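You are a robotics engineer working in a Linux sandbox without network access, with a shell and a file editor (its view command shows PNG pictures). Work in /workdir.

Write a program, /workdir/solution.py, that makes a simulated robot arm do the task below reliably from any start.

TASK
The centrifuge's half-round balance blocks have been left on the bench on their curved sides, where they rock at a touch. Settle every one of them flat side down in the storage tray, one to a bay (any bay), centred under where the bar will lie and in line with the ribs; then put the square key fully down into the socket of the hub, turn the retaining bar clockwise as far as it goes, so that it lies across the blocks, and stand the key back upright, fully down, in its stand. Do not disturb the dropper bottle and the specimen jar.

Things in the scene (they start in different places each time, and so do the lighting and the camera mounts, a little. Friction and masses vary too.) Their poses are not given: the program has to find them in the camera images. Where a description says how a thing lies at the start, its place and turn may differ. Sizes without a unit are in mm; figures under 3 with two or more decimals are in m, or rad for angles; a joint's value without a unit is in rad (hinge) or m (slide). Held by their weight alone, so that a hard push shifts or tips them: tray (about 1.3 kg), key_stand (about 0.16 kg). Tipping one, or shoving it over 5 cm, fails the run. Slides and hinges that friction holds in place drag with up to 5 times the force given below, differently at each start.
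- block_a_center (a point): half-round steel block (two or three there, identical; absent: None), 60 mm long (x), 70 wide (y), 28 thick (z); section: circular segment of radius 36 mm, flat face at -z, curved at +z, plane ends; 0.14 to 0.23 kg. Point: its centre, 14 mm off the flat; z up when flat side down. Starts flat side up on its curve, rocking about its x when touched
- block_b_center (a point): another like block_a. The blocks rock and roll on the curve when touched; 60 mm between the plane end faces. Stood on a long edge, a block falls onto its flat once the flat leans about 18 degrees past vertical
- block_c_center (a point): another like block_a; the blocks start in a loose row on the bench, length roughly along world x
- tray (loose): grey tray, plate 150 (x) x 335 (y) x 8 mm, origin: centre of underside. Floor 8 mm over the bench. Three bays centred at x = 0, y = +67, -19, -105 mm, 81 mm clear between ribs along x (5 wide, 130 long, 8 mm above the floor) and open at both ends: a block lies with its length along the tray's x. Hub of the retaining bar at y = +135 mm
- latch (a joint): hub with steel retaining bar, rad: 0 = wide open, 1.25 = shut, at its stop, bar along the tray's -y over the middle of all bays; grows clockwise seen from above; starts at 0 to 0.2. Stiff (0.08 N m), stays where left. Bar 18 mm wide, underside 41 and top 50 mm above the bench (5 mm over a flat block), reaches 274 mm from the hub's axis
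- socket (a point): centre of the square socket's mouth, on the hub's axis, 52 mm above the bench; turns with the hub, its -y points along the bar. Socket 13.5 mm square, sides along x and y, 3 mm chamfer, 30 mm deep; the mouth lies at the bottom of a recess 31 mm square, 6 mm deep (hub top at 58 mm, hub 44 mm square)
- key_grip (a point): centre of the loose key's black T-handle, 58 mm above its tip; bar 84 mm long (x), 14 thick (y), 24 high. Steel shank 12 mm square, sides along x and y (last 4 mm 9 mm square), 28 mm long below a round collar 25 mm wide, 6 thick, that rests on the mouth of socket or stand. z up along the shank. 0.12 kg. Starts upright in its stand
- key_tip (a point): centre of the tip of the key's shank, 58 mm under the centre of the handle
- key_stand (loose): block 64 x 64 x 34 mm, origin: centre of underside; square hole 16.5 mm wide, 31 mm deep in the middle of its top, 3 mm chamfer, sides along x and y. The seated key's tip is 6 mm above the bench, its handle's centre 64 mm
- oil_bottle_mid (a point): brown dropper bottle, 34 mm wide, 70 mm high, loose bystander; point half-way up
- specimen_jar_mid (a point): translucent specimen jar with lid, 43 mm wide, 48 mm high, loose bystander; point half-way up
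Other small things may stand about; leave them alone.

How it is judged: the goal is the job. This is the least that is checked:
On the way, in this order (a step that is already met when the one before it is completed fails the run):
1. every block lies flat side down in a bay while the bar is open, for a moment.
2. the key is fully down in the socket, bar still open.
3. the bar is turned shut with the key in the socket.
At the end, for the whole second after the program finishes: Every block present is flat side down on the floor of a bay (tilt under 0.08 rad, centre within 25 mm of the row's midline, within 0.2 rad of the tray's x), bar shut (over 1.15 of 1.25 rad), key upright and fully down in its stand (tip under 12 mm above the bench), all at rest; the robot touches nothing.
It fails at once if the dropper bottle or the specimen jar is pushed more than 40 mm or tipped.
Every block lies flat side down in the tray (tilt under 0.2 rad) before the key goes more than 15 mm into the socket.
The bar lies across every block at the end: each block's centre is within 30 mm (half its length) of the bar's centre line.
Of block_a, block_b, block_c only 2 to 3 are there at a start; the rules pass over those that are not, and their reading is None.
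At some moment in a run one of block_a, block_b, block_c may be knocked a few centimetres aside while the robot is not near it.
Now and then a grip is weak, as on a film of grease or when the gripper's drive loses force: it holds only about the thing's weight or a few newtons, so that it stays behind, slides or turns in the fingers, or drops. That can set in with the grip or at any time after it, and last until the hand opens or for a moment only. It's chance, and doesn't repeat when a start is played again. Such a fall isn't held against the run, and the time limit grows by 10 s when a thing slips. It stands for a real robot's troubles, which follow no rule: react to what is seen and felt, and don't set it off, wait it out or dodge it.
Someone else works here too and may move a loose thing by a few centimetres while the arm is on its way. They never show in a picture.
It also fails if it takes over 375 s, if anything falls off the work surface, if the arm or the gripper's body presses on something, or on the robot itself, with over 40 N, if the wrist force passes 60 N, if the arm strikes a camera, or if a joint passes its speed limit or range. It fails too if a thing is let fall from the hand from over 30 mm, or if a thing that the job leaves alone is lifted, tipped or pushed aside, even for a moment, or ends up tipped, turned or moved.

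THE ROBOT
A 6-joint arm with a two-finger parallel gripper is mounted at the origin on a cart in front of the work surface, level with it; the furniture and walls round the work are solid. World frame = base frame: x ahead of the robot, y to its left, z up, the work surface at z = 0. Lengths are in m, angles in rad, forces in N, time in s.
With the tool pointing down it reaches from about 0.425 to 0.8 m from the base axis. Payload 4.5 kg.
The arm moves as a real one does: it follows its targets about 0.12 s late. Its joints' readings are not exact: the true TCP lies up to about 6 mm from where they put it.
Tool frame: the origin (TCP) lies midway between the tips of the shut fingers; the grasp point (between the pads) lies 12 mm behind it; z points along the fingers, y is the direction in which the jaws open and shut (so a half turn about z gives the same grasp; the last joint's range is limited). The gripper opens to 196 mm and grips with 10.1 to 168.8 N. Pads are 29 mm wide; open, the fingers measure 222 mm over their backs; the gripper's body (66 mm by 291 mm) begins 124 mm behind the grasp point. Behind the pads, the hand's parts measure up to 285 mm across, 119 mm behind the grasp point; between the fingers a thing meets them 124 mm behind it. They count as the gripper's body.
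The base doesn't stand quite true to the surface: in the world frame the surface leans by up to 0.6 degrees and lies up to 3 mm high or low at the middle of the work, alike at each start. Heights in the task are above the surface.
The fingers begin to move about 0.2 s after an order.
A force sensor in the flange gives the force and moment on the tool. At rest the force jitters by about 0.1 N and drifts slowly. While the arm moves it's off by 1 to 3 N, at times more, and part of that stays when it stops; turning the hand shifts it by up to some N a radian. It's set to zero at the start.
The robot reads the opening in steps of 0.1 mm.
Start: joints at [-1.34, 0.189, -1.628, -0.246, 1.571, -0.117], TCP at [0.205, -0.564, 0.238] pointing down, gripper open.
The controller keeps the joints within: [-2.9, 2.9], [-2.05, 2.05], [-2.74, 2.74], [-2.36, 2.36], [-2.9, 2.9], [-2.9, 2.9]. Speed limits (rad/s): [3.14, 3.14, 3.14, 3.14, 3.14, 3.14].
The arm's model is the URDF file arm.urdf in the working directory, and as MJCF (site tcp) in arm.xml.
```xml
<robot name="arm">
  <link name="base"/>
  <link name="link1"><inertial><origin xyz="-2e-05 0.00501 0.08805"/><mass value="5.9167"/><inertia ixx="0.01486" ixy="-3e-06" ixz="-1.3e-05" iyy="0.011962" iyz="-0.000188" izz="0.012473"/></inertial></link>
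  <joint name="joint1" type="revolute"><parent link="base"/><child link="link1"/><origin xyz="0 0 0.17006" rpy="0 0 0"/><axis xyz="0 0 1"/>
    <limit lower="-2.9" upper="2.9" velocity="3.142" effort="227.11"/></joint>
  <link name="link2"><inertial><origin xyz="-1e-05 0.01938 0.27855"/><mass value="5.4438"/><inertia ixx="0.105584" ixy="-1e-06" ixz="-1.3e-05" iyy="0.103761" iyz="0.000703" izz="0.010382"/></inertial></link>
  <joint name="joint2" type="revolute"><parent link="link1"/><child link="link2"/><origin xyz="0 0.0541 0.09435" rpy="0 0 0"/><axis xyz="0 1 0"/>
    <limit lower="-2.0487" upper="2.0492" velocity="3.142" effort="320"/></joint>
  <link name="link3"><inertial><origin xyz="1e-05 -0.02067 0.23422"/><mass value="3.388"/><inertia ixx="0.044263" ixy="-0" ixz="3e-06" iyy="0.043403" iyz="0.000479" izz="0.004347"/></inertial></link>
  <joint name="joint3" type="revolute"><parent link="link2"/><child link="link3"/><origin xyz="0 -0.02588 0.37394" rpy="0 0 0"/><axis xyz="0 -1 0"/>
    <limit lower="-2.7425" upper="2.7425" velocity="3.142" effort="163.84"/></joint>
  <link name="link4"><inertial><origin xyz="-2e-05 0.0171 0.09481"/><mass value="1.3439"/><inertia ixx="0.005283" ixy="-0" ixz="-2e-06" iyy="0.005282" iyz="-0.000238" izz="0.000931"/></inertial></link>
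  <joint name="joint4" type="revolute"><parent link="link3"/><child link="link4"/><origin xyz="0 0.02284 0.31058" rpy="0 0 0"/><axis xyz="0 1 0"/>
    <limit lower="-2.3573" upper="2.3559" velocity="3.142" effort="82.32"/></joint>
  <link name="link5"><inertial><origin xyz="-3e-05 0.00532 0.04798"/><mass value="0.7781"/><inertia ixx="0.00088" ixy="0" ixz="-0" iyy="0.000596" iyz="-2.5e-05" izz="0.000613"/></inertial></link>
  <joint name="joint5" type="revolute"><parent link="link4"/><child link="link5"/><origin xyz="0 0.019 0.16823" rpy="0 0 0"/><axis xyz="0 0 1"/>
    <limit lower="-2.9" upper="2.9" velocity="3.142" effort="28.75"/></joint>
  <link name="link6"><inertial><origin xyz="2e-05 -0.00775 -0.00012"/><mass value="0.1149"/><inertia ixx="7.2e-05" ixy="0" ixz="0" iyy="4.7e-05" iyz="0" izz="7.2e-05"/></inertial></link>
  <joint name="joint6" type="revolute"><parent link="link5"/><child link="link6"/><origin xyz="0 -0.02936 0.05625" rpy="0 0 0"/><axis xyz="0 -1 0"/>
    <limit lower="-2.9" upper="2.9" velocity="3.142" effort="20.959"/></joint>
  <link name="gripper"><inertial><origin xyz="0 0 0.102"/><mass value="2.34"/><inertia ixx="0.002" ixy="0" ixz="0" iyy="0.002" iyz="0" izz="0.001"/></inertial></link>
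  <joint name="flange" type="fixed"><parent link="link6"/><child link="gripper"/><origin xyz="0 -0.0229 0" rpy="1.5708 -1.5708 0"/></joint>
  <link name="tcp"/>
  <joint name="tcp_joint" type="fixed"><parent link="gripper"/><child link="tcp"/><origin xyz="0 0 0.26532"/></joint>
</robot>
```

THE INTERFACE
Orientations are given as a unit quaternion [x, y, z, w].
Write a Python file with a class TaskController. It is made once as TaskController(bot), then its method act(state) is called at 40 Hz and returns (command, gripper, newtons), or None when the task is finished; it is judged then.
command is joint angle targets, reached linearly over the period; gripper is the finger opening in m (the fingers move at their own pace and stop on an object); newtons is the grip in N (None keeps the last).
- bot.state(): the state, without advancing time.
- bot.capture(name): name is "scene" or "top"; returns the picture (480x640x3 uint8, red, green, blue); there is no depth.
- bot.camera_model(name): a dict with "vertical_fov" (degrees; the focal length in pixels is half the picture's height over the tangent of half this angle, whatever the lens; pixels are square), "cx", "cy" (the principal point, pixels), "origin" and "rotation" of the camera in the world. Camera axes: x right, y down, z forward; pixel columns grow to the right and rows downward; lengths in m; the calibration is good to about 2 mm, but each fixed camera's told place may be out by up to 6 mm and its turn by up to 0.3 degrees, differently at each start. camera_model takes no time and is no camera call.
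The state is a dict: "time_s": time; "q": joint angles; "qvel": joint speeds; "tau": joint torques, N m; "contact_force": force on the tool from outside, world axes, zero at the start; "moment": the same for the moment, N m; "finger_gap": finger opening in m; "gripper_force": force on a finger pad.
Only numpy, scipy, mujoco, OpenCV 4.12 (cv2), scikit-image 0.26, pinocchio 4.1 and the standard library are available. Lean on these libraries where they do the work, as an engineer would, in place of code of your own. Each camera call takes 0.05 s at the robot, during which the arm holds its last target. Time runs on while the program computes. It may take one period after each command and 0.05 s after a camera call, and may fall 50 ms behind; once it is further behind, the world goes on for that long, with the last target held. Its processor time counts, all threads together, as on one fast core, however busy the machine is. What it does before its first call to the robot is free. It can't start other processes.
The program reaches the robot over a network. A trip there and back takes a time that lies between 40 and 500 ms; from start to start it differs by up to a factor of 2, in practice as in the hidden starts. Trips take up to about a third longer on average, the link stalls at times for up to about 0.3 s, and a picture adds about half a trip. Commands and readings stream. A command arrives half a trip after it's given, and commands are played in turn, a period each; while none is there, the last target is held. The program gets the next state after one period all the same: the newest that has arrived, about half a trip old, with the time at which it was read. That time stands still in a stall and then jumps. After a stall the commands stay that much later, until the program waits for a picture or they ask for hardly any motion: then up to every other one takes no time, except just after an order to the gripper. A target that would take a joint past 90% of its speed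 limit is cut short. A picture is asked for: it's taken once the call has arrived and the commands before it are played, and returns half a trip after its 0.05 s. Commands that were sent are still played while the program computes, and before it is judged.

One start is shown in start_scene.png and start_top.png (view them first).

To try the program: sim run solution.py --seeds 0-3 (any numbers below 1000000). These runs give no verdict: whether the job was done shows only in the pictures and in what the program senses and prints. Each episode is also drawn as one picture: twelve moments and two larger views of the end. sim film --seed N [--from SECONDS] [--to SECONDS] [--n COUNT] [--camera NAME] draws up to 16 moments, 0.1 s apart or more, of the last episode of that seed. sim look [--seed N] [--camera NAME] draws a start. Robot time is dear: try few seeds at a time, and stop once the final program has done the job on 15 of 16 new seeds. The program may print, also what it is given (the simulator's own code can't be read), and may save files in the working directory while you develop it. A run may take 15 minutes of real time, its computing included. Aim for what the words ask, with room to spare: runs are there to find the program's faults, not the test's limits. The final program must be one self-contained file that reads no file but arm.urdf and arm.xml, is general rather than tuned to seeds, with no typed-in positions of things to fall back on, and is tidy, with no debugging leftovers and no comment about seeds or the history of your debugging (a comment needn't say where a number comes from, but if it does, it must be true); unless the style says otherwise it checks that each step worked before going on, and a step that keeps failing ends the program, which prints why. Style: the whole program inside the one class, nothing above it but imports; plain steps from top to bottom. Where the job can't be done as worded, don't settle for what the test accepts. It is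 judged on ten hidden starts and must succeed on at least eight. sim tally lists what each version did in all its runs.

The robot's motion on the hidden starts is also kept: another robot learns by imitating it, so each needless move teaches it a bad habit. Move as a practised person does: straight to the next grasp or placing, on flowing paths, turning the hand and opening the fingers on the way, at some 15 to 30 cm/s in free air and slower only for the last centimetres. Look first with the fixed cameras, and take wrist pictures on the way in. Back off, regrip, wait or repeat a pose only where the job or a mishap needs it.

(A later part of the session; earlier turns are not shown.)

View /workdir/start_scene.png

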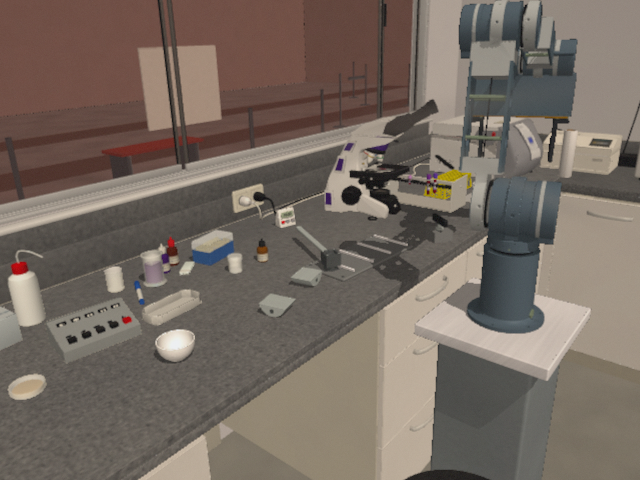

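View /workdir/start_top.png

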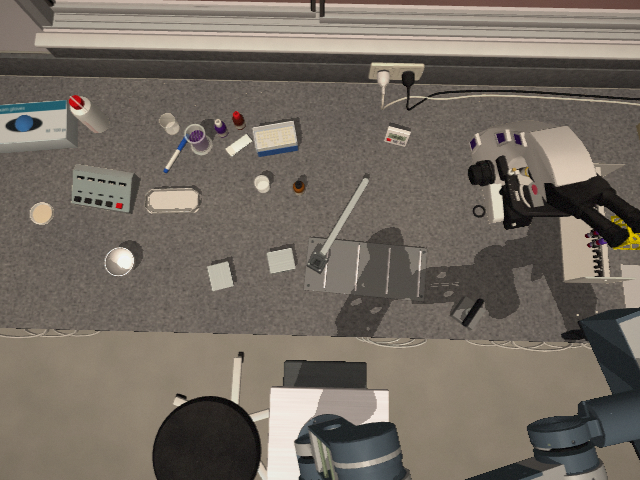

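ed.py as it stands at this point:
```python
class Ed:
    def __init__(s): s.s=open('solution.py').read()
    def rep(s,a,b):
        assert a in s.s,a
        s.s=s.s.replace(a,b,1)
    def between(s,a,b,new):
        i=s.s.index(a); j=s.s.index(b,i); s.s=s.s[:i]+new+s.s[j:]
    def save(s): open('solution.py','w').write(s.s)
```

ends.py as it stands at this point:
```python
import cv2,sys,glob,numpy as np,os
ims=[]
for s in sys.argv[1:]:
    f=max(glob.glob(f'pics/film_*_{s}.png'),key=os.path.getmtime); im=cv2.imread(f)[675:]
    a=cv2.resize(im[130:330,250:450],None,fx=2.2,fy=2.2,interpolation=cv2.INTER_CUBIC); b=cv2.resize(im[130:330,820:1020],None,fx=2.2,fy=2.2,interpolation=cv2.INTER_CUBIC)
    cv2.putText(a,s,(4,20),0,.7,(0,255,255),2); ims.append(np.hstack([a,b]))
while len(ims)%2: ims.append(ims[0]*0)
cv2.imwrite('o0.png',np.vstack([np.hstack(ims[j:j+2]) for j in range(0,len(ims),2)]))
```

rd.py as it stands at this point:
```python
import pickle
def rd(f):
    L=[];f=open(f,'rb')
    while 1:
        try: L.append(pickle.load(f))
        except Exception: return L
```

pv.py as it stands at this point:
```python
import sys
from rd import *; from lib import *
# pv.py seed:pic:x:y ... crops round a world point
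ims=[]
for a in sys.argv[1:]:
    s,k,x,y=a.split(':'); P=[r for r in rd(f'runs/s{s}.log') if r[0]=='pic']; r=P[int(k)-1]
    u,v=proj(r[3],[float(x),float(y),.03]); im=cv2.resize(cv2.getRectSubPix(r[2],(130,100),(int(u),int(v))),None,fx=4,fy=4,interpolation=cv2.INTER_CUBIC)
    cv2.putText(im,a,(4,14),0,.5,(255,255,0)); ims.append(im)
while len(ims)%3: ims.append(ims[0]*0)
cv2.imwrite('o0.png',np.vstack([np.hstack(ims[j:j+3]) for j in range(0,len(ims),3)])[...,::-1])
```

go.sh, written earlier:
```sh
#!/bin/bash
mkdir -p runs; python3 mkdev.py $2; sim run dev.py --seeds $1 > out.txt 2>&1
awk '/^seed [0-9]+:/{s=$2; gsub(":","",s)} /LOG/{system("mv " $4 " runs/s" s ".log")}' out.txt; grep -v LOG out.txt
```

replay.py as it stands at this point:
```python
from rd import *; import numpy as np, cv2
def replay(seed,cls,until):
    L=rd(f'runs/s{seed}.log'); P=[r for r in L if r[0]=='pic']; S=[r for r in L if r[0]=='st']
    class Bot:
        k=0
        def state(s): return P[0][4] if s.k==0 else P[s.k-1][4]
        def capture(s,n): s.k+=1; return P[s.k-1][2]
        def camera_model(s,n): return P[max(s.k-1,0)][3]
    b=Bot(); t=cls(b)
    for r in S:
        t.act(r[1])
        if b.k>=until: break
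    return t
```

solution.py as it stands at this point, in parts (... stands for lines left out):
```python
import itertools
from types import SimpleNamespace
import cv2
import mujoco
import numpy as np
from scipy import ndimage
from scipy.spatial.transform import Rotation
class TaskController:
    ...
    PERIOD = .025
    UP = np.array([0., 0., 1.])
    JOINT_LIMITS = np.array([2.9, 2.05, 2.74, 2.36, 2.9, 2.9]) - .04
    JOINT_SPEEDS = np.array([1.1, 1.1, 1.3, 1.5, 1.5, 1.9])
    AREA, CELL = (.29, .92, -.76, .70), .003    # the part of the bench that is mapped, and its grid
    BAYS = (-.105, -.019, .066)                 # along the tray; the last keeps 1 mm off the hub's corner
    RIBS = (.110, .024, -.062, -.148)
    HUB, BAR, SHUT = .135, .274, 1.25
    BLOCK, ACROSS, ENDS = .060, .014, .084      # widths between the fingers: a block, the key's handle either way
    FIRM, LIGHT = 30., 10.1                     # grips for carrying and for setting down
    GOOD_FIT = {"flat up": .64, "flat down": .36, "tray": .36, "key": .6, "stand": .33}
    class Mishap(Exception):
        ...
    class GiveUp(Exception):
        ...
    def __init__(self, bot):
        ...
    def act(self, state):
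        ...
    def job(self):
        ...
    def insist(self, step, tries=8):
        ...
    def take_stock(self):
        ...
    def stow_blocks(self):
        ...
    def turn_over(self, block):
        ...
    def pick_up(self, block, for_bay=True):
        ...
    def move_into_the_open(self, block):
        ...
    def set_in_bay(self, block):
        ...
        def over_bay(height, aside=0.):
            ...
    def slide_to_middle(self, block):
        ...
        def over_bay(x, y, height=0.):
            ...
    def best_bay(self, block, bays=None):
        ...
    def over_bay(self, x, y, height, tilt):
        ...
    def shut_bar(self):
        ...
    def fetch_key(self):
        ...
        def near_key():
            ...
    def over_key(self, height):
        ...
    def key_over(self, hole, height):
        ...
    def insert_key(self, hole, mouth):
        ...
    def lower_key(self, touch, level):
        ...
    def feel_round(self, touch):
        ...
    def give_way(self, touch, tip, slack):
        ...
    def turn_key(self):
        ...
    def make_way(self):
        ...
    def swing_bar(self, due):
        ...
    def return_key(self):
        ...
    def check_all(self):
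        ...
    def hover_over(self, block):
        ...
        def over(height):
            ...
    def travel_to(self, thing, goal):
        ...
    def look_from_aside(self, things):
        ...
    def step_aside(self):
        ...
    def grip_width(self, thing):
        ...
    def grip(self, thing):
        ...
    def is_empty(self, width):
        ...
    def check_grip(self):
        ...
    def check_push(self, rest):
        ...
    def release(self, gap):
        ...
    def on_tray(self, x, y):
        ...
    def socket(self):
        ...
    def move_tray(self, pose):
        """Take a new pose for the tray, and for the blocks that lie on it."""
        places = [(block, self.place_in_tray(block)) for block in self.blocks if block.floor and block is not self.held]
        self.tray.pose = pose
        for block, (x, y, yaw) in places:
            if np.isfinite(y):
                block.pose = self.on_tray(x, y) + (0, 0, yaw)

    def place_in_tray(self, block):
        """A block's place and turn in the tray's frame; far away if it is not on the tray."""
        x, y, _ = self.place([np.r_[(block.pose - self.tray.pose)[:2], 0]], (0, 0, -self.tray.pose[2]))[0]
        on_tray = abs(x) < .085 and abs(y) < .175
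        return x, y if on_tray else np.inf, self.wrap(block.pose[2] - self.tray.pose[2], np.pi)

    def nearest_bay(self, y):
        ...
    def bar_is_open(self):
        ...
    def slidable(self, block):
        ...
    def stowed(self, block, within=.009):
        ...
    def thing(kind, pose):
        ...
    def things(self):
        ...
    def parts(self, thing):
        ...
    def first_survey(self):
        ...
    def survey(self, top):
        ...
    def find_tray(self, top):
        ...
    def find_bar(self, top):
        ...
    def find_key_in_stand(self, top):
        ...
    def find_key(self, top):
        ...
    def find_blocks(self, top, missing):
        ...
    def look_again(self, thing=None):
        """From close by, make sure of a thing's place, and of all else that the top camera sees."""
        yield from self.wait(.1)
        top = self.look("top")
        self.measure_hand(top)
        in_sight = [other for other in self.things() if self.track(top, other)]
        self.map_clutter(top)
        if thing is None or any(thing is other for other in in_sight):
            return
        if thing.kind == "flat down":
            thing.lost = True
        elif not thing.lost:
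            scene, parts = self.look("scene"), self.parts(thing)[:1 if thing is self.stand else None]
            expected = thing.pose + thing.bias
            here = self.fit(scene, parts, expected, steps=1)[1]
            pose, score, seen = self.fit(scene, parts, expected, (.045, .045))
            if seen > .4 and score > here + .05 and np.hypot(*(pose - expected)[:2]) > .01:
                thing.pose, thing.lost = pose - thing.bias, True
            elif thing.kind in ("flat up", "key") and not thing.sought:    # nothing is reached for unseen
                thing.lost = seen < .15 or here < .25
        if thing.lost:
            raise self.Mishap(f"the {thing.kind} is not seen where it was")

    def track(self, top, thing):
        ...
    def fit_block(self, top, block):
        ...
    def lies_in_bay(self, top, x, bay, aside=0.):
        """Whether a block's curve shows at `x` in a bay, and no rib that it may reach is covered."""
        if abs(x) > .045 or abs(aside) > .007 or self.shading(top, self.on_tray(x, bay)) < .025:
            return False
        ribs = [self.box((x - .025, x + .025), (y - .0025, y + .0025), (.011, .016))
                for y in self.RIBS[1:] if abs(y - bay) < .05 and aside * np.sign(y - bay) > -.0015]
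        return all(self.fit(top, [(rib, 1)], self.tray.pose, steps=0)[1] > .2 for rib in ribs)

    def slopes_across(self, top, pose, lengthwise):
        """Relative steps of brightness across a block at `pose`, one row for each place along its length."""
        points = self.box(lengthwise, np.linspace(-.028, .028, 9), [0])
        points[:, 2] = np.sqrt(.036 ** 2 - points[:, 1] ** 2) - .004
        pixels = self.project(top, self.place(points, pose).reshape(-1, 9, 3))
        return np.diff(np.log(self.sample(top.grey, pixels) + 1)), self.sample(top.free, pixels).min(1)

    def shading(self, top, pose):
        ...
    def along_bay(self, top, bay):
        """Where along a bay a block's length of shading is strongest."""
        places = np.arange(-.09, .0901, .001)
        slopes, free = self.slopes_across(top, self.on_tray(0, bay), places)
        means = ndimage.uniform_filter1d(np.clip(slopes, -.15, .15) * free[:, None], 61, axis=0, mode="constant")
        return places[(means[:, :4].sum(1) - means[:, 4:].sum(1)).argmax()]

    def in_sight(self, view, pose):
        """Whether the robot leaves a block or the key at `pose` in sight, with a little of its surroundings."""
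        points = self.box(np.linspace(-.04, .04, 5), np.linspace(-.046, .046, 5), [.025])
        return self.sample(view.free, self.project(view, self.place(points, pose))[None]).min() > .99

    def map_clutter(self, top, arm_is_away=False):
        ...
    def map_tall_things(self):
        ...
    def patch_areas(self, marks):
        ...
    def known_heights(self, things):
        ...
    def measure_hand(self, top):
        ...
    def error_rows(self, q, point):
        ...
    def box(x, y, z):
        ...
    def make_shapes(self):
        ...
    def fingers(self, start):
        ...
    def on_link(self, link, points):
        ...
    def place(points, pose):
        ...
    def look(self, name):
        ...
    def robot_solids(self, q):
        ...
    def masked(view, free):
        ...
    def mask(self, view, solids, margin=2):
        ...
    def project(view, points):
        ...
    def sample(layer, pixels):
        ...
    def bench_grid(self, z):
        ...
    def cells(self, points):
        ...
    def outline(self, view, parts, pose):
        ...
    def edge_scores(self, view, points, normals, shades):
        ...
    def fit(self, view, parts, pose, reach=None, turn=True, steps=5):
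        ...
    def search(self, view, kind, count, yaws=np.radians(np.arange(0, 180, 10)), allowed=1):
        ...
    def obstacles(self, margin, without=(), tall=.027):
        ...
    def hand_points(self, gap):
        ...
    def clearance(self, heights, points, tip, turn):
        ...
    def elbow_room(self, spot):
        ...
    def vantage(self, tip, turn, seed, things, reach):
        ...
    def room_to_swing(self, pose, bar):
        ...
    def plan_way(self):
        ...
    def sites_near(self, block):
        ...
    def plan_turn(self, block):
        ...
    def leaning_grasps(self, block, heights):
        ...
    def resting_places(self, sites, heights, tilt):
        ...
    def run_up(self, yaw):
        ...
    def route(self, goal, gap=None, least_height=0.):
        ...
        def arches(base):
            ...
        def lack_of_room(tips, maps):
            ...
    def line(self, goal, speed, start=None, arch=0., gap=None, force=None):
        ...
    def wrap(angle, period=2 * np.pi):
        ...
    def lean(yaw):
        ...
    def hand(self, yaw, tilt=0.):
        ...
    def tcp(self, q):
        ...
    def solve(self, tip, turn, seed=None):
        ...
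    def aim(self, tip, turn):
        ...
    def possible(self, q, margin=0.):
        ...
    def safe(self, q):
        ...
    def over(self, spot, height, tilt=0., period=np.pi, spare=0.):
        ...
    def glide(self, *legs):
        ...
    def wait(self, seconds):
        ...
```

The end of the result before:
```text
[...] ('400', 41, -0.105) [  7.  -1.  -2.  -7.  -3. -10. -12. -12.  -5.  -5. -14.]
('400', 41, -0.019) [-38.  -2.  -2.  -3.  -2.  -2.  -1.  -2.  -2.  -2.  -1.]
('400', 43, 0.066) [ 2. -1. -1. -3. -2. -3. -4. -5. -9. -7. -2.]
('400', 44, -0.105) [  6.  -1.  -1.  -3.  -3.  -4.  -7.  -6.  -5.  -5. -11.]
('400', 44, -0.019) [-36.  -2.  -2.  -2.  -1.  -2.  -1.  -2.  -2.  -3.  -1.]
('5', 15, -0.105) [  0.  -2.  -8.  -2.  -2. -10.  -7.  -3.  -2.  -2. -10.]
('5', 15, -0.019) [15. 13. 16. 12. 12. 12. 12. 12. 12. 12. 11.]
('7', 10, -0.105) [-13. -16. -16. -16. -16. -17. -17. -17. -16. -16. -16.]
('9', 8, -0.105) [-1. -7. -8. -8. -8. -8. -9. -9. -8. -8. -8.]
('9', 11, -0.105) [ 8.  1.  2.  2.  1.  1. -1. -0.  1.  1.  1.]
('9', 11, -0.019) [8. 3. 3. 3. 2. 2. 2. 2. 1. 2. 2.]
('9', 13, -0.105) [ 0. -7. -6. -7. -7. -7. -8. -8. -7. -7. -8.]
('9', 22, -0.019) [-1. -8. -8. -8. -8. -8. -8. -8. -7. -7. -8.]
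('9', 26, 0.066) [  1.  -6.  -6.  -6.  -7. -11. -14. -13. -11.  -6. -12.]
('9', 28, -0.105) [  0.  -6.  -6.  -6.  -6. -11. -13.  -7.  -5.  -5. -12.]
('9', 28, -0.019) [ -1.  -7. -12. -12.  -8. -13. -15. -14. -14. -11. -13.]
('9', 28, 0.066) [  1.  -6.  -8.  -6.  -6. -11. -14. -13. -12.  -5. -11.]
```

```bash
cd /workdir && cat > e42.py <<'E'
from ed import Ed
e=Ed()
e.rep('def slopes_across(self, top, pose, lengthwise):','def slopes_across(self, top, pose, lengthwise, steps=8):')
e.rep('np.linspace(-.028, .028, 9), [0])','np.linspace(-.028, .028, steps + 1), [0])')
e.rep('.reshape(-1, 9, 3))','.reshape(-1, steps + 1, 3))')
e.between('        """Where along a bay','    def in_sight','''        """Where along a bay a block's length shows steady shading; the sharp edge of a shadow does not count."""
        places = np.arange(-.09, .0901, .001)
        slopes, free = self.slopes_across(top, self.on_tray(0, bay), places, 16)
        curved = np.minimum(np.median(np.abs(slopes), axis=1), .02) * free
        means = ndimage.uniform_filter1d(curved, 61, mode="constant")
        return places[means >= .95 * means.max()].mean() + .0024    # its near end face is in the picture too

''')
e.save()
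E
python3 e42.py; awk 'length>120' solution.py; ./go.sh 400 x4.py; python3 ends.py 400
```

View /workdir/o0.png

```text
seed 400: ran (121.83 s, 3.17 s of it while the program computed)
  peaks (forces smoothed over 0.04 s; joint_speed as a share of its limit): {'wrist_N': 21.64, 'joint_speed': 0.6}; upsets: ['block_b knocked at 56.0 s']
  printed:
    9.6 p4 track True 0.0 [  1.75     2.25   -11.1575] 0.62 [-0.1634     inf  0.0386] 0.069
    23.0 p7 track True 0.0 [ 3.0951 -0.793  33.4726] 0.64 [-0.1227     inf  0.4265] 0.069
    37.7 p11 track True 0.0 [-1.4519  3.9284 78.1027] 0.62 [-0.1636     inf  0.8202] 0.069
    46.5 p13 track True 0.008 [ 2.9751 -4.6298 -5.5915] 0.42 [ 0.0032  0.0615 -0.0056] 0.070
    46.5 p13 track False 0.008 [0. 0. 0.] 0.27 [ 0.0009 -0.019   0.    ] 0.077
    46.5 p14 shut_bar: a block is no longer where it was
    47.8 p15 track True 0.008 [-0.25    0.25   27.9576] 0.42 [0.0029 0.0617 0.0224] 0.068
    47.8 p15 slide [0.0029 0.0617 0.0224]
    61.5 p18 depth 2.5 [655.4387  49.1473  98.55  ]
    66.1 p18 depth 26.3 [653.6897  50.609   73.6209]
    71.7 p18 shut_bar: the bar's stop was not felt
    76.3 p19 track True 0.008 [ 5.8914 -0.3189  0.    ] 1.00 [ 0.0059 -0.105   0.    ] 0.049
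    76.3 p19 track True 0.008 [-31.5538   1.708    0.    ] 1.00 [-0.0316 -0.019   0.    ] 0.042
    76.3 p19 track True 0.008 [   34.4681   -72.042  -1602.8003] 1.00 [0.0014 0.066  0.    ] 0.034
    76.3 p19 track True 0.008 [    0.4689    10.9647 -3032.1725] 1.00 [ 0.0059 -0.105   0.    ] 0.049
    76.3 p19 track True 0.008 [   -1.2819    10.958  -3082.643 ] 1.00 [0.0014 0.066  0.    ] 0.034
    76.3 p19 track False 0.0 [0. 0. 0.] 0.00 [-0.1223     inf  0.3169] 0.012
    76.3 p19 track True 0.008 [    3.6721    -0.1341 -1569.6915] 1.00 [-0.0316 -0.019   0.    ] 0.042
    80.6 p21 shut_bar: the key is not seen where it was
    83.8 p24 shut_bar: the key is not seen where it was
    88.4 p25 track True 0.008 [ 5.3925 -0.2836  0.    ] 1.00 [ 0.0054 -0.105   0.    ] 0.051
    88.4 p25 track True 0.008 [-32.0557   1.6859   0.    ] 1.00 [-0.0321 -0.019   0.    ] 0.043
    88.4 p25 track True 0.008 [   34.617    -72.022  -1606.7853] 1.00 [0.0009 0.066  0.    ] 0.032
    88.4 p25 track True 0.008 [    0.88      10.9777 -3030.6393] 1.00 [ 0.0054 -0.105   0.    ] 0.051
    88.4 p25 track True 0.008 [   -0.883     11.228  -3069.9268] 1.00 [0.0009 0.066  0.    ] 0.032
    88.4 p25 track False 0.0 [0. 0. 0.] 0.00 [-0.1237     inf  0.3043] 0.010
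    88.4 p25 track True 0.008 [    3.9484    -0.1715 -1568.1583] 1.00 [-0.0321 -0.019   0.    ] 0.043
    92.6 p27 shut_bar: the key is not seen where it was
    97.3 p28 track True 0.008 [ 5.3925 -0.2836  0.    ] 1.00 [ 0.0054 -0.105   0.    ] 0.050
    97.3 p28 track True 0.008 [-32.0557   1.6859   0.    ] 1.00 [-0.0321 -0.019   0.    ] 0.040
    97.3 p28 track True 0.008 [   34.617    -72.272  -1606.7853] 1.00 [0.0009 0.066  0.    ] 0.035
    97.3 p28 track True 0.008 [    0.88      10.9777 -3030.6393] 1.00 [ 0.0054 -0.105   0.    ] 0.050
    97.3 p28 track True 0.008 [   -0.883     11.228  -3069.9268] 1.00 [0.0009 0.066  0.    ] 0.035
    97.3 p28 track False 0.0 [0. 0. 0.] 0.00 [-0.1234     inf  0.3154] 0.010
    97.3 p28 track True 0.008 [    3.6984    -0.1715 -1568.1583] 1.00 [-0.0321 -0.019   0.    ] 0.040
    101.7 p30 shut_bar: the key is not seen where it was
    106.4 p31 track True 0.008 [-32.555    1.7121   0.    ] 1.00 [-0.0326 -0.019   0.    ] 0.039
    106.4 p31 track True 0.008 [   33.367    -72.522  -1573.6765] 1.00 [0.0009 0.066  0.    ] 0.035
    106.4 p31 track True 0.008 [    0.3807    11.0039 -3030.6393] 1.00 [ 0.0049 -0.105   0.    ] 0.045
    106.4 p31 track True 0.008 [   -0.883     11.228  -3069.9268] 1.00 [0.0009 0.066  0.    ] 0.035
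    106.4 p31 track False 0.0 [0. 0. 0.] 0.00 [-0.1234     inf  0.3154] 0.009
    106.4 p31 track True 0.008 [    3.4491    -0.1453 -1568.1583] 1.00 [-0.0326 -0.019   0.    ] 0.039
    110.7 p33 shut_bar: the key is not seen where it was
    115.2 p34 track True 0.008 [ 5.3925 -0.2836  0.    ] 1.00 [ 0.0054 -0.105   0.    ] 0.049
    115.2 p34 track True 0.008 [-32.555    1.7121   0.    ] 1.00 [-0.0326 -0.019   0.    ] 0.045
    115.2 p34 track True 0.008 [   33.367    -72.522  -1573.6765] 1.00 [0.0009 0.066  0.    ] 0.033
    115.2 p34 track True 0.008 [    0.88      10.9777 -3030.6393] 1.00 [ 0.0054 -0.105   0.    ] 0.049
    115.2 p34 track True 0.008 [   -1.133     10.978  -3081.1098] 1.00 [0.0009 0.066  0.    ] 0.033
    115.2 p34 track False 0.0 [0. 0. 0.] 0.00 [-0.1237     inf  0.3154] 0.011
    115.2 p34 track True 0.008 [    3.4491    -0.1453 -1568.1583] 1.00 [-0.0326 -0.019   0.    ] 0.045
    119.5 p36 shut_bar: the key is not seen where it was
    119.5 p36 Stopped: shut_bar failed 8 times
seed 400 drawn, picture: /workdir/pics/film_152_400.png
1 run
```

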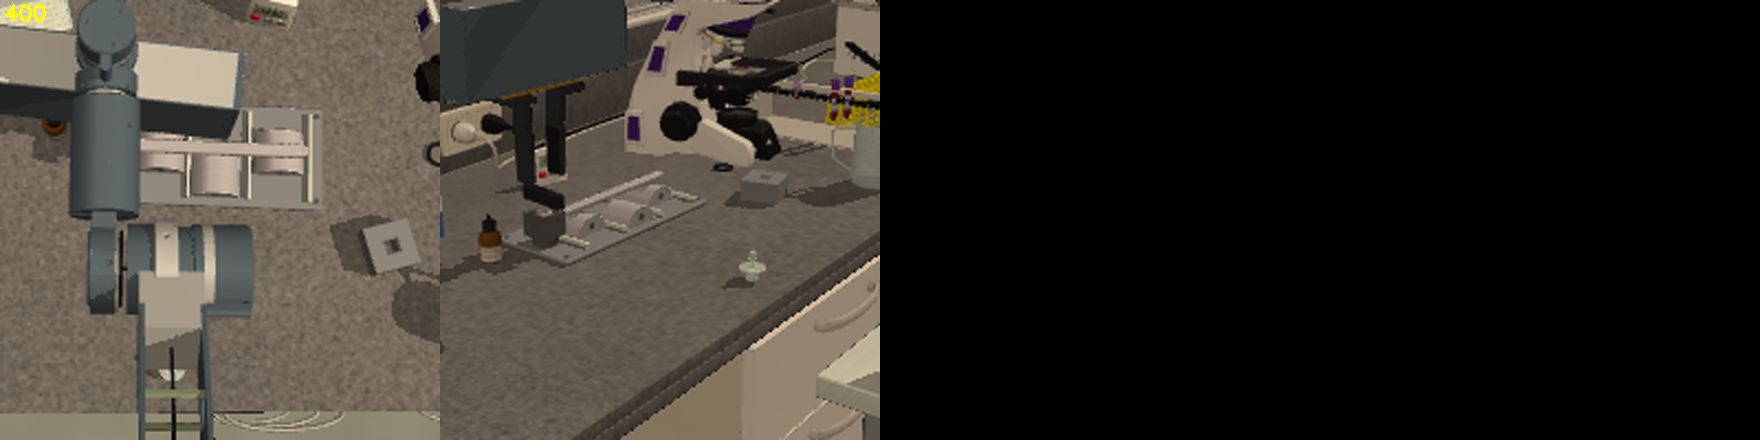

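```bash
cd /workdir && cat > t22.py <<'E'
from rd import *; import numpy as np,sys
for seed,a,b in ((400,66.5,72),(420,49.5,55)):
    S=[r for r in rd(f'runs/s{seed}.log') if r[0]=='st' and a<r[1]['time_s']<b and r[2]]
    print(seed)
    for r in S[::4]: s=r[1]; print('%.2f cmd %.3f q %.3f Mz %.2f gap %.4f F %.1f/%.0f'%(s['time_s'],r[2][0][5],s['q'][5],s['moment'][2],s['finger_gap'],s['gripper_force'],r[2][2]),np.round(s['contact_force'],1))
E
python3 t22.py
cat > t23.py <<'E'
from replay import *; import dev
dev.Spy.put=lambda *a:None
class C(dev.TaskController):
    def lies_in_bay(s,top,x,bay,aside=0.):
        r=dev.Base.lies_in_bay(s,top,x,bay,aside)
        print(s.bot.n,'bay',bay,'x %.3f aside %.3f'%(x,aside),r,s.shading(top,s.on_tray(x,bay)),[round(float(s.fit(top,[(s.box((x-.025,x+.025),(y-.0025,y+.0025),(.011,.016)),1)],s.tray.pose,steps=0)[1]),2) for y in s.RIBS[1:] if abs(y-bay)<.05]); return r
t=replay(400,C,17)
E
python3 t23.py;  python3 pv.py 400:13:0.66:-0.09 400:15:0.66:-0.09 400:16:0.66:-0.09
```

View /workdir/o0.png

```text
400
66.53 cmd 0.422 q 0.400 Mz -0.04 gap 0.0839 F 10.1/25 [1.7 2.4 5.8]
66.63 cmd 0.457 q 0.400 Mz -0.05 gap 0.0839 F 10.1/25 [2.1 3.5 3.6]
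66.72 cmd 0.492 q 0.400 Mz -0.05 gap 0.0838 F 25.0/25 [3.1 2.9 2.5]
66.82 cmd 0.527 q 0.406 Mz -0.05 gap 0.0838 F 25.0/25 [3.7 2.3 1.4]
66.92 cmd 0.562 q 0.432 Mz -0.04 gap 0.0838 F 25.0/25 [ 4.2  1.  -0. ]
67.03 cmd 0.597 q 0.467 Mz -0.04 gap 0.0838 F 25.0/25 [ 4.3 -0.1 -0.8]
67.13 cmd 0.632 q 0.502 Mz -0.01 gap 0.0838 F 25.0/25 [ 4.7  2.3 -0.7]
67.22 cmd 0.667 q 0.532 Mz -0.02 gap 0.0839 F 10.3/25 [0.6 3.1 0. ]
67.31 cmd 0.702 q 0.560 Mz -0.02 gap 0.0839 F 8.5/25 [1.8 3.  0.2]
67.41 cmd 0.737 q 0.595 Mz 0.06 gap 0.0839 F 8.5/25 [1.5 2.7 0.2]
67.51 cmd 0.772 q 0.630 Mz 0.08 gap 0.0842 F 8.5/25 [1.6 3.  0.1]
67.62 cmd 0.807 q 0.671 Mz 0.04 gap 0.0844 F 8.5/25 [1.8 3.3 0.1]
67.73 cmd 0.842 q 0.708 Mz 0.01 gap 0.0844 F 8.5/25 [1.6 3.  0.5]
67.83 cmd 0.877 q 0.727 Mz 0.09 gap 0.0840 F 25.0/25 [ 2.1  2.1 -0.6]
67.92 cmd 0.912 q 0.757 Mz 0.22 gap 0.0840 F 25.0/25 [ 3.1  3.5 -2.6]
68.03 cmd 0.947 q 0.793 Mz 0.37 gap 0.0840 F 25.0/25 [ 3.3  3.4 -2.5]
68.13 cmd 0.982 q 0.827 Mz 0.37 gap 0.0840 F 25.0/25 [ 3.6  3.2 -2.7]
68.20 cmd 1.017 q 0.851 Mz 0.36 gap 0.0840 F 25.0/25 [ 4.2  3.8 -3.2]
68.33 cmd 1.052 q 0.897 Mz 0.37 gap 0.0840 F 25.0/25 [ 5.1  3.3 -3.2]
68.43 cmd 1.087 q 0.932 Mz 0.38 gap 0.0840 F 25.0/25 [ 4.8  3.  -3.3]
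68.52 cmd 1.122 q 0.962 Mz 0.40 gap 0.0840 F 25.0/25 [ 4.4  2.7 -3. ]
68.58 cmd 1.166 q 0.985 Mz 0.39 gap 0.0840 F 25.0/25 [ 3.7  2.6 -2.8]
68.73 cmd 1.234 q 1.037 Mz 0.39 gap 0.0840 F 25.0/25 [ 4.4  3.1 -2.5]
68.83 cmd 1.322 q 1.069 Mz 0.39 gap 0.0840 F 25.0/25 [ 4.1  3.1 -2.5]
68.93 cmd 1.412 q 1.107 Mz 0.40 gap 0.0840 F 25.0/25 [ 3.9  2.8 -3.3]
69.03 cmd 1.502 q 1.145 Mz 0.41 gap 0.0840 F 25.0/25 [ 4.7  2.7 -3.5]
69.11 cmd 1.578 q 1.192 Mz 0.42 gap 0.0840 F 25.0/25 [ 3.7  2.  -2.8]
69.20 cmd 1.629 q 1.260 Mz 0.45 gap 0.0840 F 25.0/25 [ 3.6  0.7 -3. ]
69.32 cmd 1.662 q 1.361 Mz 0.45 gap 0.0840 F 25.0/25 [ 3.7  0.2 -3.3]
69.43 cmd 1.684 q 1.465 Mz 0.45 gap 0.0840 F 25.0/25 [ 3.2  0.1 -2.7]
69.52 cmd 1.704 q 1.534 Mz 0.44 gap 0.0840 F 25.0/25 [ 2.5  0.3 -3.4]
69.63 cmd 1.724 q 1.605 Mz 0.44 gap 0.0840 F 25.0/25 [ 1.9 -0.6 -3.4]
69.72 cmd 1.744 q 1.643 Mz 0.42 gap 0.0840 F 25.0/25 [ 2.6 -0.  -3.3]
69.83 cmd 1.764 q 1.673 Mz 0.43 gap 0.0840 F 25.0/25 [ 2.2 -0.9 -2.5]
69.93 cmd 1.784 q 1.695 Mz 0.42 gap 0.0840 F 25.0/25 [ 2.  -0.3 -4.3]
70.03 cmd 1.804 q 1.716 Mz 0.43 gap 0.0840 F 25.0/25 [ 1.3  0.2 -5.4]
70.12 cmd 1.824 q 1.734 Mz 0.45 gap 0.0840 F 25.0/25 [ 0.7  0.3 -6.1]
70.23 cmd 1.844 q 1.756 Mz 0.43 gap 0.0840 F 25.0/25 [ 0.8  0.1 -7.6]
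70.33 cmd 1.864 q 1.776 Mz 0.44 gap 0.0840 F 25.0/25 [ 0.8  0.1 -8.4]
70.43 cmd 1.884 q 1.796 Mz 0.44 gap 0.0840 F 25.0/25 [-0.   0.2 -9.5]
70.53 cmd 1.904 q 1.814 Mz 0.44 gap 0.0840 F 25.0/25 [-0.9 -0.2 -9.6]
70.63 cmd 1.924 q 1.836 Mz 0.45 gap 0.0840 F 25.0/25 [ -0.5  -0.2 -11. ]
70.73 cmd 1.944 q 1.856 Mz 0.46 gap 0.0840 F 25.0/25 [ -0.5   0.5 -11. ]
70.83 cmd 1.964 q 1.874 Mz 0.45 gap 0.0840 F 25.0/25 [ -1.1   0.2 -11.7]
70.93 cmd 1.984 q 1.896 Mz 0.43 gap 0.0840 F 25.0/25 [ -1.3  -0.6 -11.4]
71.03 cmd 2.004 q 1.914 Mz 0.45 gap 0.0840 F 25.0/25 [ -1.4  -0.3 -11. ]
71.12 cmd 2.024 q 1.933 Mz 0.45 gap 0.0840 F 25.0/25 [ -0.8  -0.9 -11.5]
71.22 cmd 2.044 q 1.953 Mz 0.46 gap 0.0840 F 25.0/25 [ -1.    0.6 -11.5]
71.33 cmd 2.064 q 1.974 Mz 0.44 gap 0.0840 F 25.0/25 [ -1.4   0.2 -11.5]
71.43 cmd 2.084 q 1.996 Mz 0.52 gap 0.0840 F 25.0/25 [ -1.1  -0.3 -11.6]
71.53 cmd 2.037 q 2.014 Mz 0.62 gap 0.0840 F 25.0/30 [ -1.   -1.6 -11.6]
71.62 cmd 1.873 q 2.032 Mz 0.68 gap 0.0840 F 25.0/30 [ -0.7  -2.1 -11.4]
71.73 cmd 1.854 q 2.056 Mz 0.78 gap 0.0840 F 25.0/30 [ -0.7  -1.6 -11.5]
71.81 cmd 1.854 q 2.071 Mz 0.82 gap 0.0840 F 25.0/30 [ -1.   -1.9 -11.7]
71.90 cmd 1.854 q 2.071 Mz 0.43 gap 0.0839 F 30.0/30 [ -2.4  -1.8 -12.4]
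420
49.52 cmd -2.466 q -2.604 Mz 0.16 gap 0.0838 F 25.0/25 [ 0.6  3.3 -0.4]
49.62 cmd -2.431 q -2.570 Mz 0.16 gap 0.0838 F 25.0/25 [-0.7  4.4 -0.3]
49.70 cmd -2.396 q -2.541 Mz 0.17 gap 0.0838 F 25.0/25 [-0.3  5.3  0.2]
49.81 cmd -2.361 q -2.503 Mz 0.19 gap 0.0838 F 25.0/25 [ 0.6  6.  -0.5]
49.92 cmd -2.326 q -2.463 Mz 0.35 gap 0.0838 F 25.0/25 [ 0.8  6.1 -1. ]
50.01 cmd -2.291 q -2.434 Mz 0.45 gap 0.0838 F 25.0/25 [ 0.6  5.3 -0.9]
50.12 cmd -2.256 q -2.393 Mz 0.42 gap 0.0838 F 25.0/25 [ 0.6  6.6 -1.1]
50.20 cmd -2.221 q -2.367 Mz 0.42 gap 0.0838 F 25.0/25 [ 0.6  6.1 -1.5]
50.33 cmd -2.186 q -2.323 Mz 0.43 gap 0.0838 F 25.0/25 [ 0.9  6.4 -1.5]
50.42 cmd -2.151 q -2.291 Mz 0.45 gap 0.0838 F 25.0/25 [ 1.1  7.4 -0.6]
50.52 cmd -2.116 q -2.253 Mz 0.45 gap 0.0838 F 25.0/25 [ 1.   7.4 -0.3]
50.62 cmd -2.081 q -2.221 Mz 0.45 gap 0.0838 F 25.0/25 [0.7 7.  0.1]
50.68 cmd -2.046 q -2.198 Mz 0.46 gap 0.0838 F 25.0/25 [ 0.9  7.2 -0.2]
50.83 cmd -2.011 q -2.148 Mz 0.45 gap 0.0838 F 25.0/25 [0.4 6.6 0.6]
50.92 cmd -1.976 q -2.113 Mz 0.45 gap 0.0838 F 25.0/25 [ 0.9  7.  -0.8]
51.02 cmd -1.941 q -2.078 Mz 0.47 gap 0.0838 F 25.0/25 [ 1.3  7.5 -1.2]
51.12 cmd -1.906 q -2.043 Mz 0.46 gap 0.0838 F 25.0/25 [ 1.5  7.4 -0.4]
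51.23 cmd -1.856 q -2.008 Mz 0.47 gap 0.0838 F 25.0/25 [ 0.8  7.4 -0.5]
51.33 cmd -1.782 q -1.973 Mz 0.46 gap 0.0838 F 25.0/25 [ 1.5  6.2 -0.5]
51.42 cmd -1.692 q -1.941 Mz 0.47 gap 0.0838 F 25.0/25 [ 1.8  7.3 -0. ]
51.52 cmd -1.603 q -1.903 Mz 0.49 gap 0.0838 F 25.0/25 [ 2.   6.7 -1. ]
51.62 cmd -1.536 q -1.845 Mz 0.51 gap 0.0838 F 25.0/25 [ 2.6  6.  -0.7]
51.72 cmd -1.492 q -1.776 Mz 0.52 gap 0.0838 F 25.0/25 [ 2.2  6.  -1. ]
51.81 cmd -1.463 q -1.698 Mz 0.51 gap 0.0838 F 25.0/25 [ 2.5  6.2 -0.5]
51.92 cmd -1.443 q -1.600 Mz 0.48 gap 0.0838 F 25.0/25 [ 3.1  5.9 -0.6]
52.01 cmd -1.423 q -1.546 Mz 0.51 gap 0.0838 F 25.0/25 [ 3.3  5.6 -1.1]
52.11 cmd -1.403 q -1.500 Mz 0.46 gap 0.0838 F 25.0/25 [ 3.1  5.9 -0.6]
52.21 cmd -1.383 q -1.468 Mz 0.46 gap 0.0838 F 25.0/25 [ 3.3  5.6 -0.1]
52.33 cmd -1.363 q -1.442 Mz 0.47 gap 0.0838 F 25.0/25 [ 2.9  6.3 -1.3]
52.38 cmd -1.343 q -1.429 Mz 0.48 gap 0.0838 F 25.0/25 [ 3.3  6.4 -1.7]
52.52 cmd -1.323 q -1.402 Mz 0.47 gap 0.0838 F 25.0/25 [ 2.8  6.5 -2.3]
52.61 cmd -1.303 q -1.384 Mz 0.47 gap 0.0838 F 25.0/25 [ 2.6  7.  -3. ]
52.64 cmd -1.283 q -1.377 Mz 0.46 gap 0.0838 F 25.0/25 [ 2.9  6.6 -4. ]
52.82 cmd -1.263 q -1.342 Mz 0.47 gap 0.0838 F 25.0/25 [ 2.5  6.8 -4.5]
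52.92 cmd -1.243 q -1.323 Mz 0.53 gap 0.0838 F 25.0/25 [ 2.2  6.8 -4.5]
53.00 cmd -1.223 q -1.309 Mz 0.58 gap 0.0838 F 25.0/25 [ 2.7  7.  -5.1]
53.12 cmd -1.232 q -1.287 Mz 0.69 gap 0.0838 F 25.0/25 [ 2.6  6.8 -5.4]
53.21 cmd -1.395 q -1.269 Mz 0.76 gap 0.0838 F 25.0/30 [ 2.9  6.3 -5.6]
53.33 cmd -1.440 q -1.246 Mz 0.84 gap 0.0838 F 25.0/30 [ 3.2  6.1 -5.9]
53.41 cmd -1.440 q -1.229 Mz 0.88 gap 0.0838 F 25.0/30 [ 3.4  5.5 -6.7]
53.51 cmd -1.440 q -1.239 Mz 0.47 gap 0.0838 F 30.0/30 [ 0.8  6.6 -4.7]
53.62 cmd -1.440 q -1.365 Mz 0.30 gap 0.0838 F 30.0/30 [-1.   5.2 -1.7]
53.73 cmd -1.440 q -1.420 Mz 0.23 gap 0.0838 F 30.0/30 [-2.6  4.9 -1.3]
53.82 cmd -1.445 q -1.434 Mz 0.22 gap 0.0838 F 30.0/30 [-2.6  5.2 -2.1]
53.92 cmd -1.466 q -1.438 Mz 0.22 gap 0.0838 F 30.0/30 [-1.5  4.8 -2.9]
53.99 cmd -1.511 q -1.439 Mz 0.22 gap 0.0838 F 30.0/30 [-1.8  5.4 -3.1]
54.12 cmd -1.573 q -1.440 Mz 0.22 gap 0.0838 F 30.0/30 [-1.7  4.6 -1.4]
54.22 cmd -1.641 q -1.445 Mz 0.19 gap 0.0838 F 30.0/30 [ 1.2  6.6 -1.2]
54.32 cmd -1.710 q -1.464 Mz 0.22 gap 0.0838 F 30.0/30 [-1.   7.6 -0.6]
54.42 cmd -1.779 q -1.508 Mz 0.24 gap 0.0838 F 30.0/30 [-0.5  7.1  0.5]
54.50 cmd -1.850 q -1.550 Mz 0.20 gap 0.0838 F 30.0/30 [ 0.7  6.5 -1.3]
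54.62 cmd -1.920 q -1.626 Mz 0.23 gap 0.0838 F 30.0/30 [-0.2  7.4 -0. ]
54.72 cmd -1.991 q -1.694 Mz 0.23 gap 0.0838 F 30.0/30 [-0.3  5.1  1. ]
54.83 cmd -2.062 q -1.769 Mz 0.22 gap 0.0838 F 30.0/30 [-0.7  6.3 -1. ]
54.92 cmd -2.133 q -1.839 Mz 0.20 gap 0.0838 F 30.0/30 [-0.6  6.1 -1.9]
9.6 p4 track True 0.0 [  1.75     2.25   -11.1575] 0.62 [-0.1634     inf  0.0386] 0.069
6 bay -0.105 x 0.004 aside 0.000 True 0.05112028 [0.71, 0.61]
23.0 p7 track True 0.0 [ 3.0951 -0.793  33.4726] 0.64 [-0.1227     inf  0.4265] 0.069
9 bay -0.019 x 0.001 aside 0.000 True 0.039318323 [0.68, 0.69]
9 bay -0.105 x 0.004 aside 0.000 True 0.04992795 [0.69, 0.62]
37.7 p11 track True 0.0 [-1.4519  3.9284 78.1027] 0.62 [-0.1636     inf  0.8202] 0.069
12 bay -0.105 x 0.004 aside 0.000 True 0.053173065 [0.67, 0.63]
13 bay 0.066 x 0.004 aside 0.000 False 0.07696438 [0.18]
13 bay 0.066 x 0.003 aside -0.004 False 0.0753603 [0.19]
46.5 p13 track True 0.008 [ 2.9751 -4.6298 -5.5915] 0.42 [ 0.0032  0.0615 -0.0056] 0.070
13 bay -0.019 x 0.001 aside 0.000 False 0.07702851 [0.18, 0.67]
46.5 p13 track False 0.008 [0. 0. 0.] 0.27 [ 0.0009 -0.019   0.    ] 0.077
13 bay -0.105 x 0.003 aside 0.000 True 0.051136494 [0.68, 0.59]
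46.5 p14 shut_bar: a block is no longer where it was
15 bay 0.066 x 0.003 aside 0.000 False 0.07549667 [0.2]
15 bay 0.066 x 0.003 aside -0.004 False 0.075376034 [0.2]
47.8 p15 track True 0.008 [-0.25    0.25   27.9576] 0.42 [0.0029 0.0617 0.0224] 0.068
15 bay -0.019 x 0.001 aside 0.000 False 0.06402016 [0.18, 0.67]
15 bay -0.019 x 0.002 aside -0.006 True 0.056444883 [0.19, 0.67]
15 bay -0.105 x -0.001 aside 0.000 True 0.047577858 [0.67, 0.59]
47.8 p15 slide [0.0029 0.0617 0.0224]
16 bay 0.066 x -0.000 aside 0.000 True 0.074189186 [0.62]
16 bay -0.019 x 0.001 aside 0.000 True 0.07863879 [0.62, 0.66]
16 bay -0.105 x 0.003 aside 0.000 True 0.049250364 [0.67, 0.56]
```

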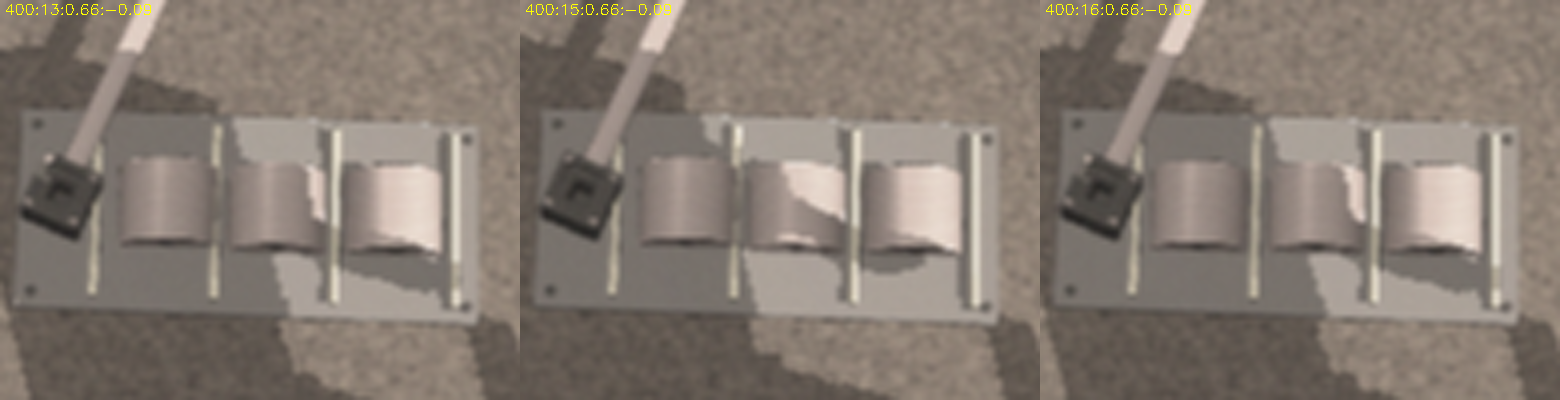

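```bash
cd /workdir && cat > e43.py <<'E'
from ed import Ed
e=Ed()
e.between('        """Take a new pose for the tray','    def place_in_tray','''        """Take a new pose for the tray, and for the things that it carries."""
        places = [(thing, self.place_in_tray(thing)) for thing in self.things() if thing.floor]
        self.tray.pose = pose
        for thing, (x, y, yaw) in places:
            if np.isfinite(y):
                thing.pose = self.on_tray(x, y) + (0, 0, yaw)

''')
e.rep('''        if thing is None or any(thing is other for other in in_sight):
            return
''','''        if thing is self.key and thing.floor:    # in the socket it goes where the tray goes
            thing = self.tray
        if thing is None or any(thing is other for other in in_sight):
            return
''')
e.save()
E
python3 e43.py; cat > x6.py <<'E'

class TaskController(TaskController):
    once=False
    def swing_bar(s,due):
        t,f=yield from Base.swing_bar(s,due); print('swing',due,t,f)
        if not s.once: s.once=True; return t,False
        return t,f
    def slide_to_middle(s,b):
        print('slide',np.array(s.place_in_tray(b))); yield from Base.slide_to_middle(s,b)
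E
./go.sh 400 x6.py; python3 ends.py 400
```

View /workdir/o0.png

```text
seed 400: ran (103.47 s, 1.38 s of it while the program computed)
  peaks (forces smoothed over 0.04 s; joint_speed as a share of its limit): {'wrist_N': 20.4, 'joint_speed': 0.6}; upsets: ['block_b knocked at 56.0 s']
  printed:
    40.8 p11 stow_blocks: the flat down slipped out of the fingers
    71.5 p17 swing 1.1850000000000003 1.4913033226113572 True
    71.5 p17 shut_bar: the bar's stop was not felt
    84.0 p19 swing 6.938893903907228e-18 0.2502088600969839 True
    94.7 p22 slide [-0.0321 -0.019   0.    ]
    101.5 p23 Done: the blocks are under the bar and the key is in its stand.
seed 400 drawn, picture: /workdir/pics/film_153_400.png
1 run
```

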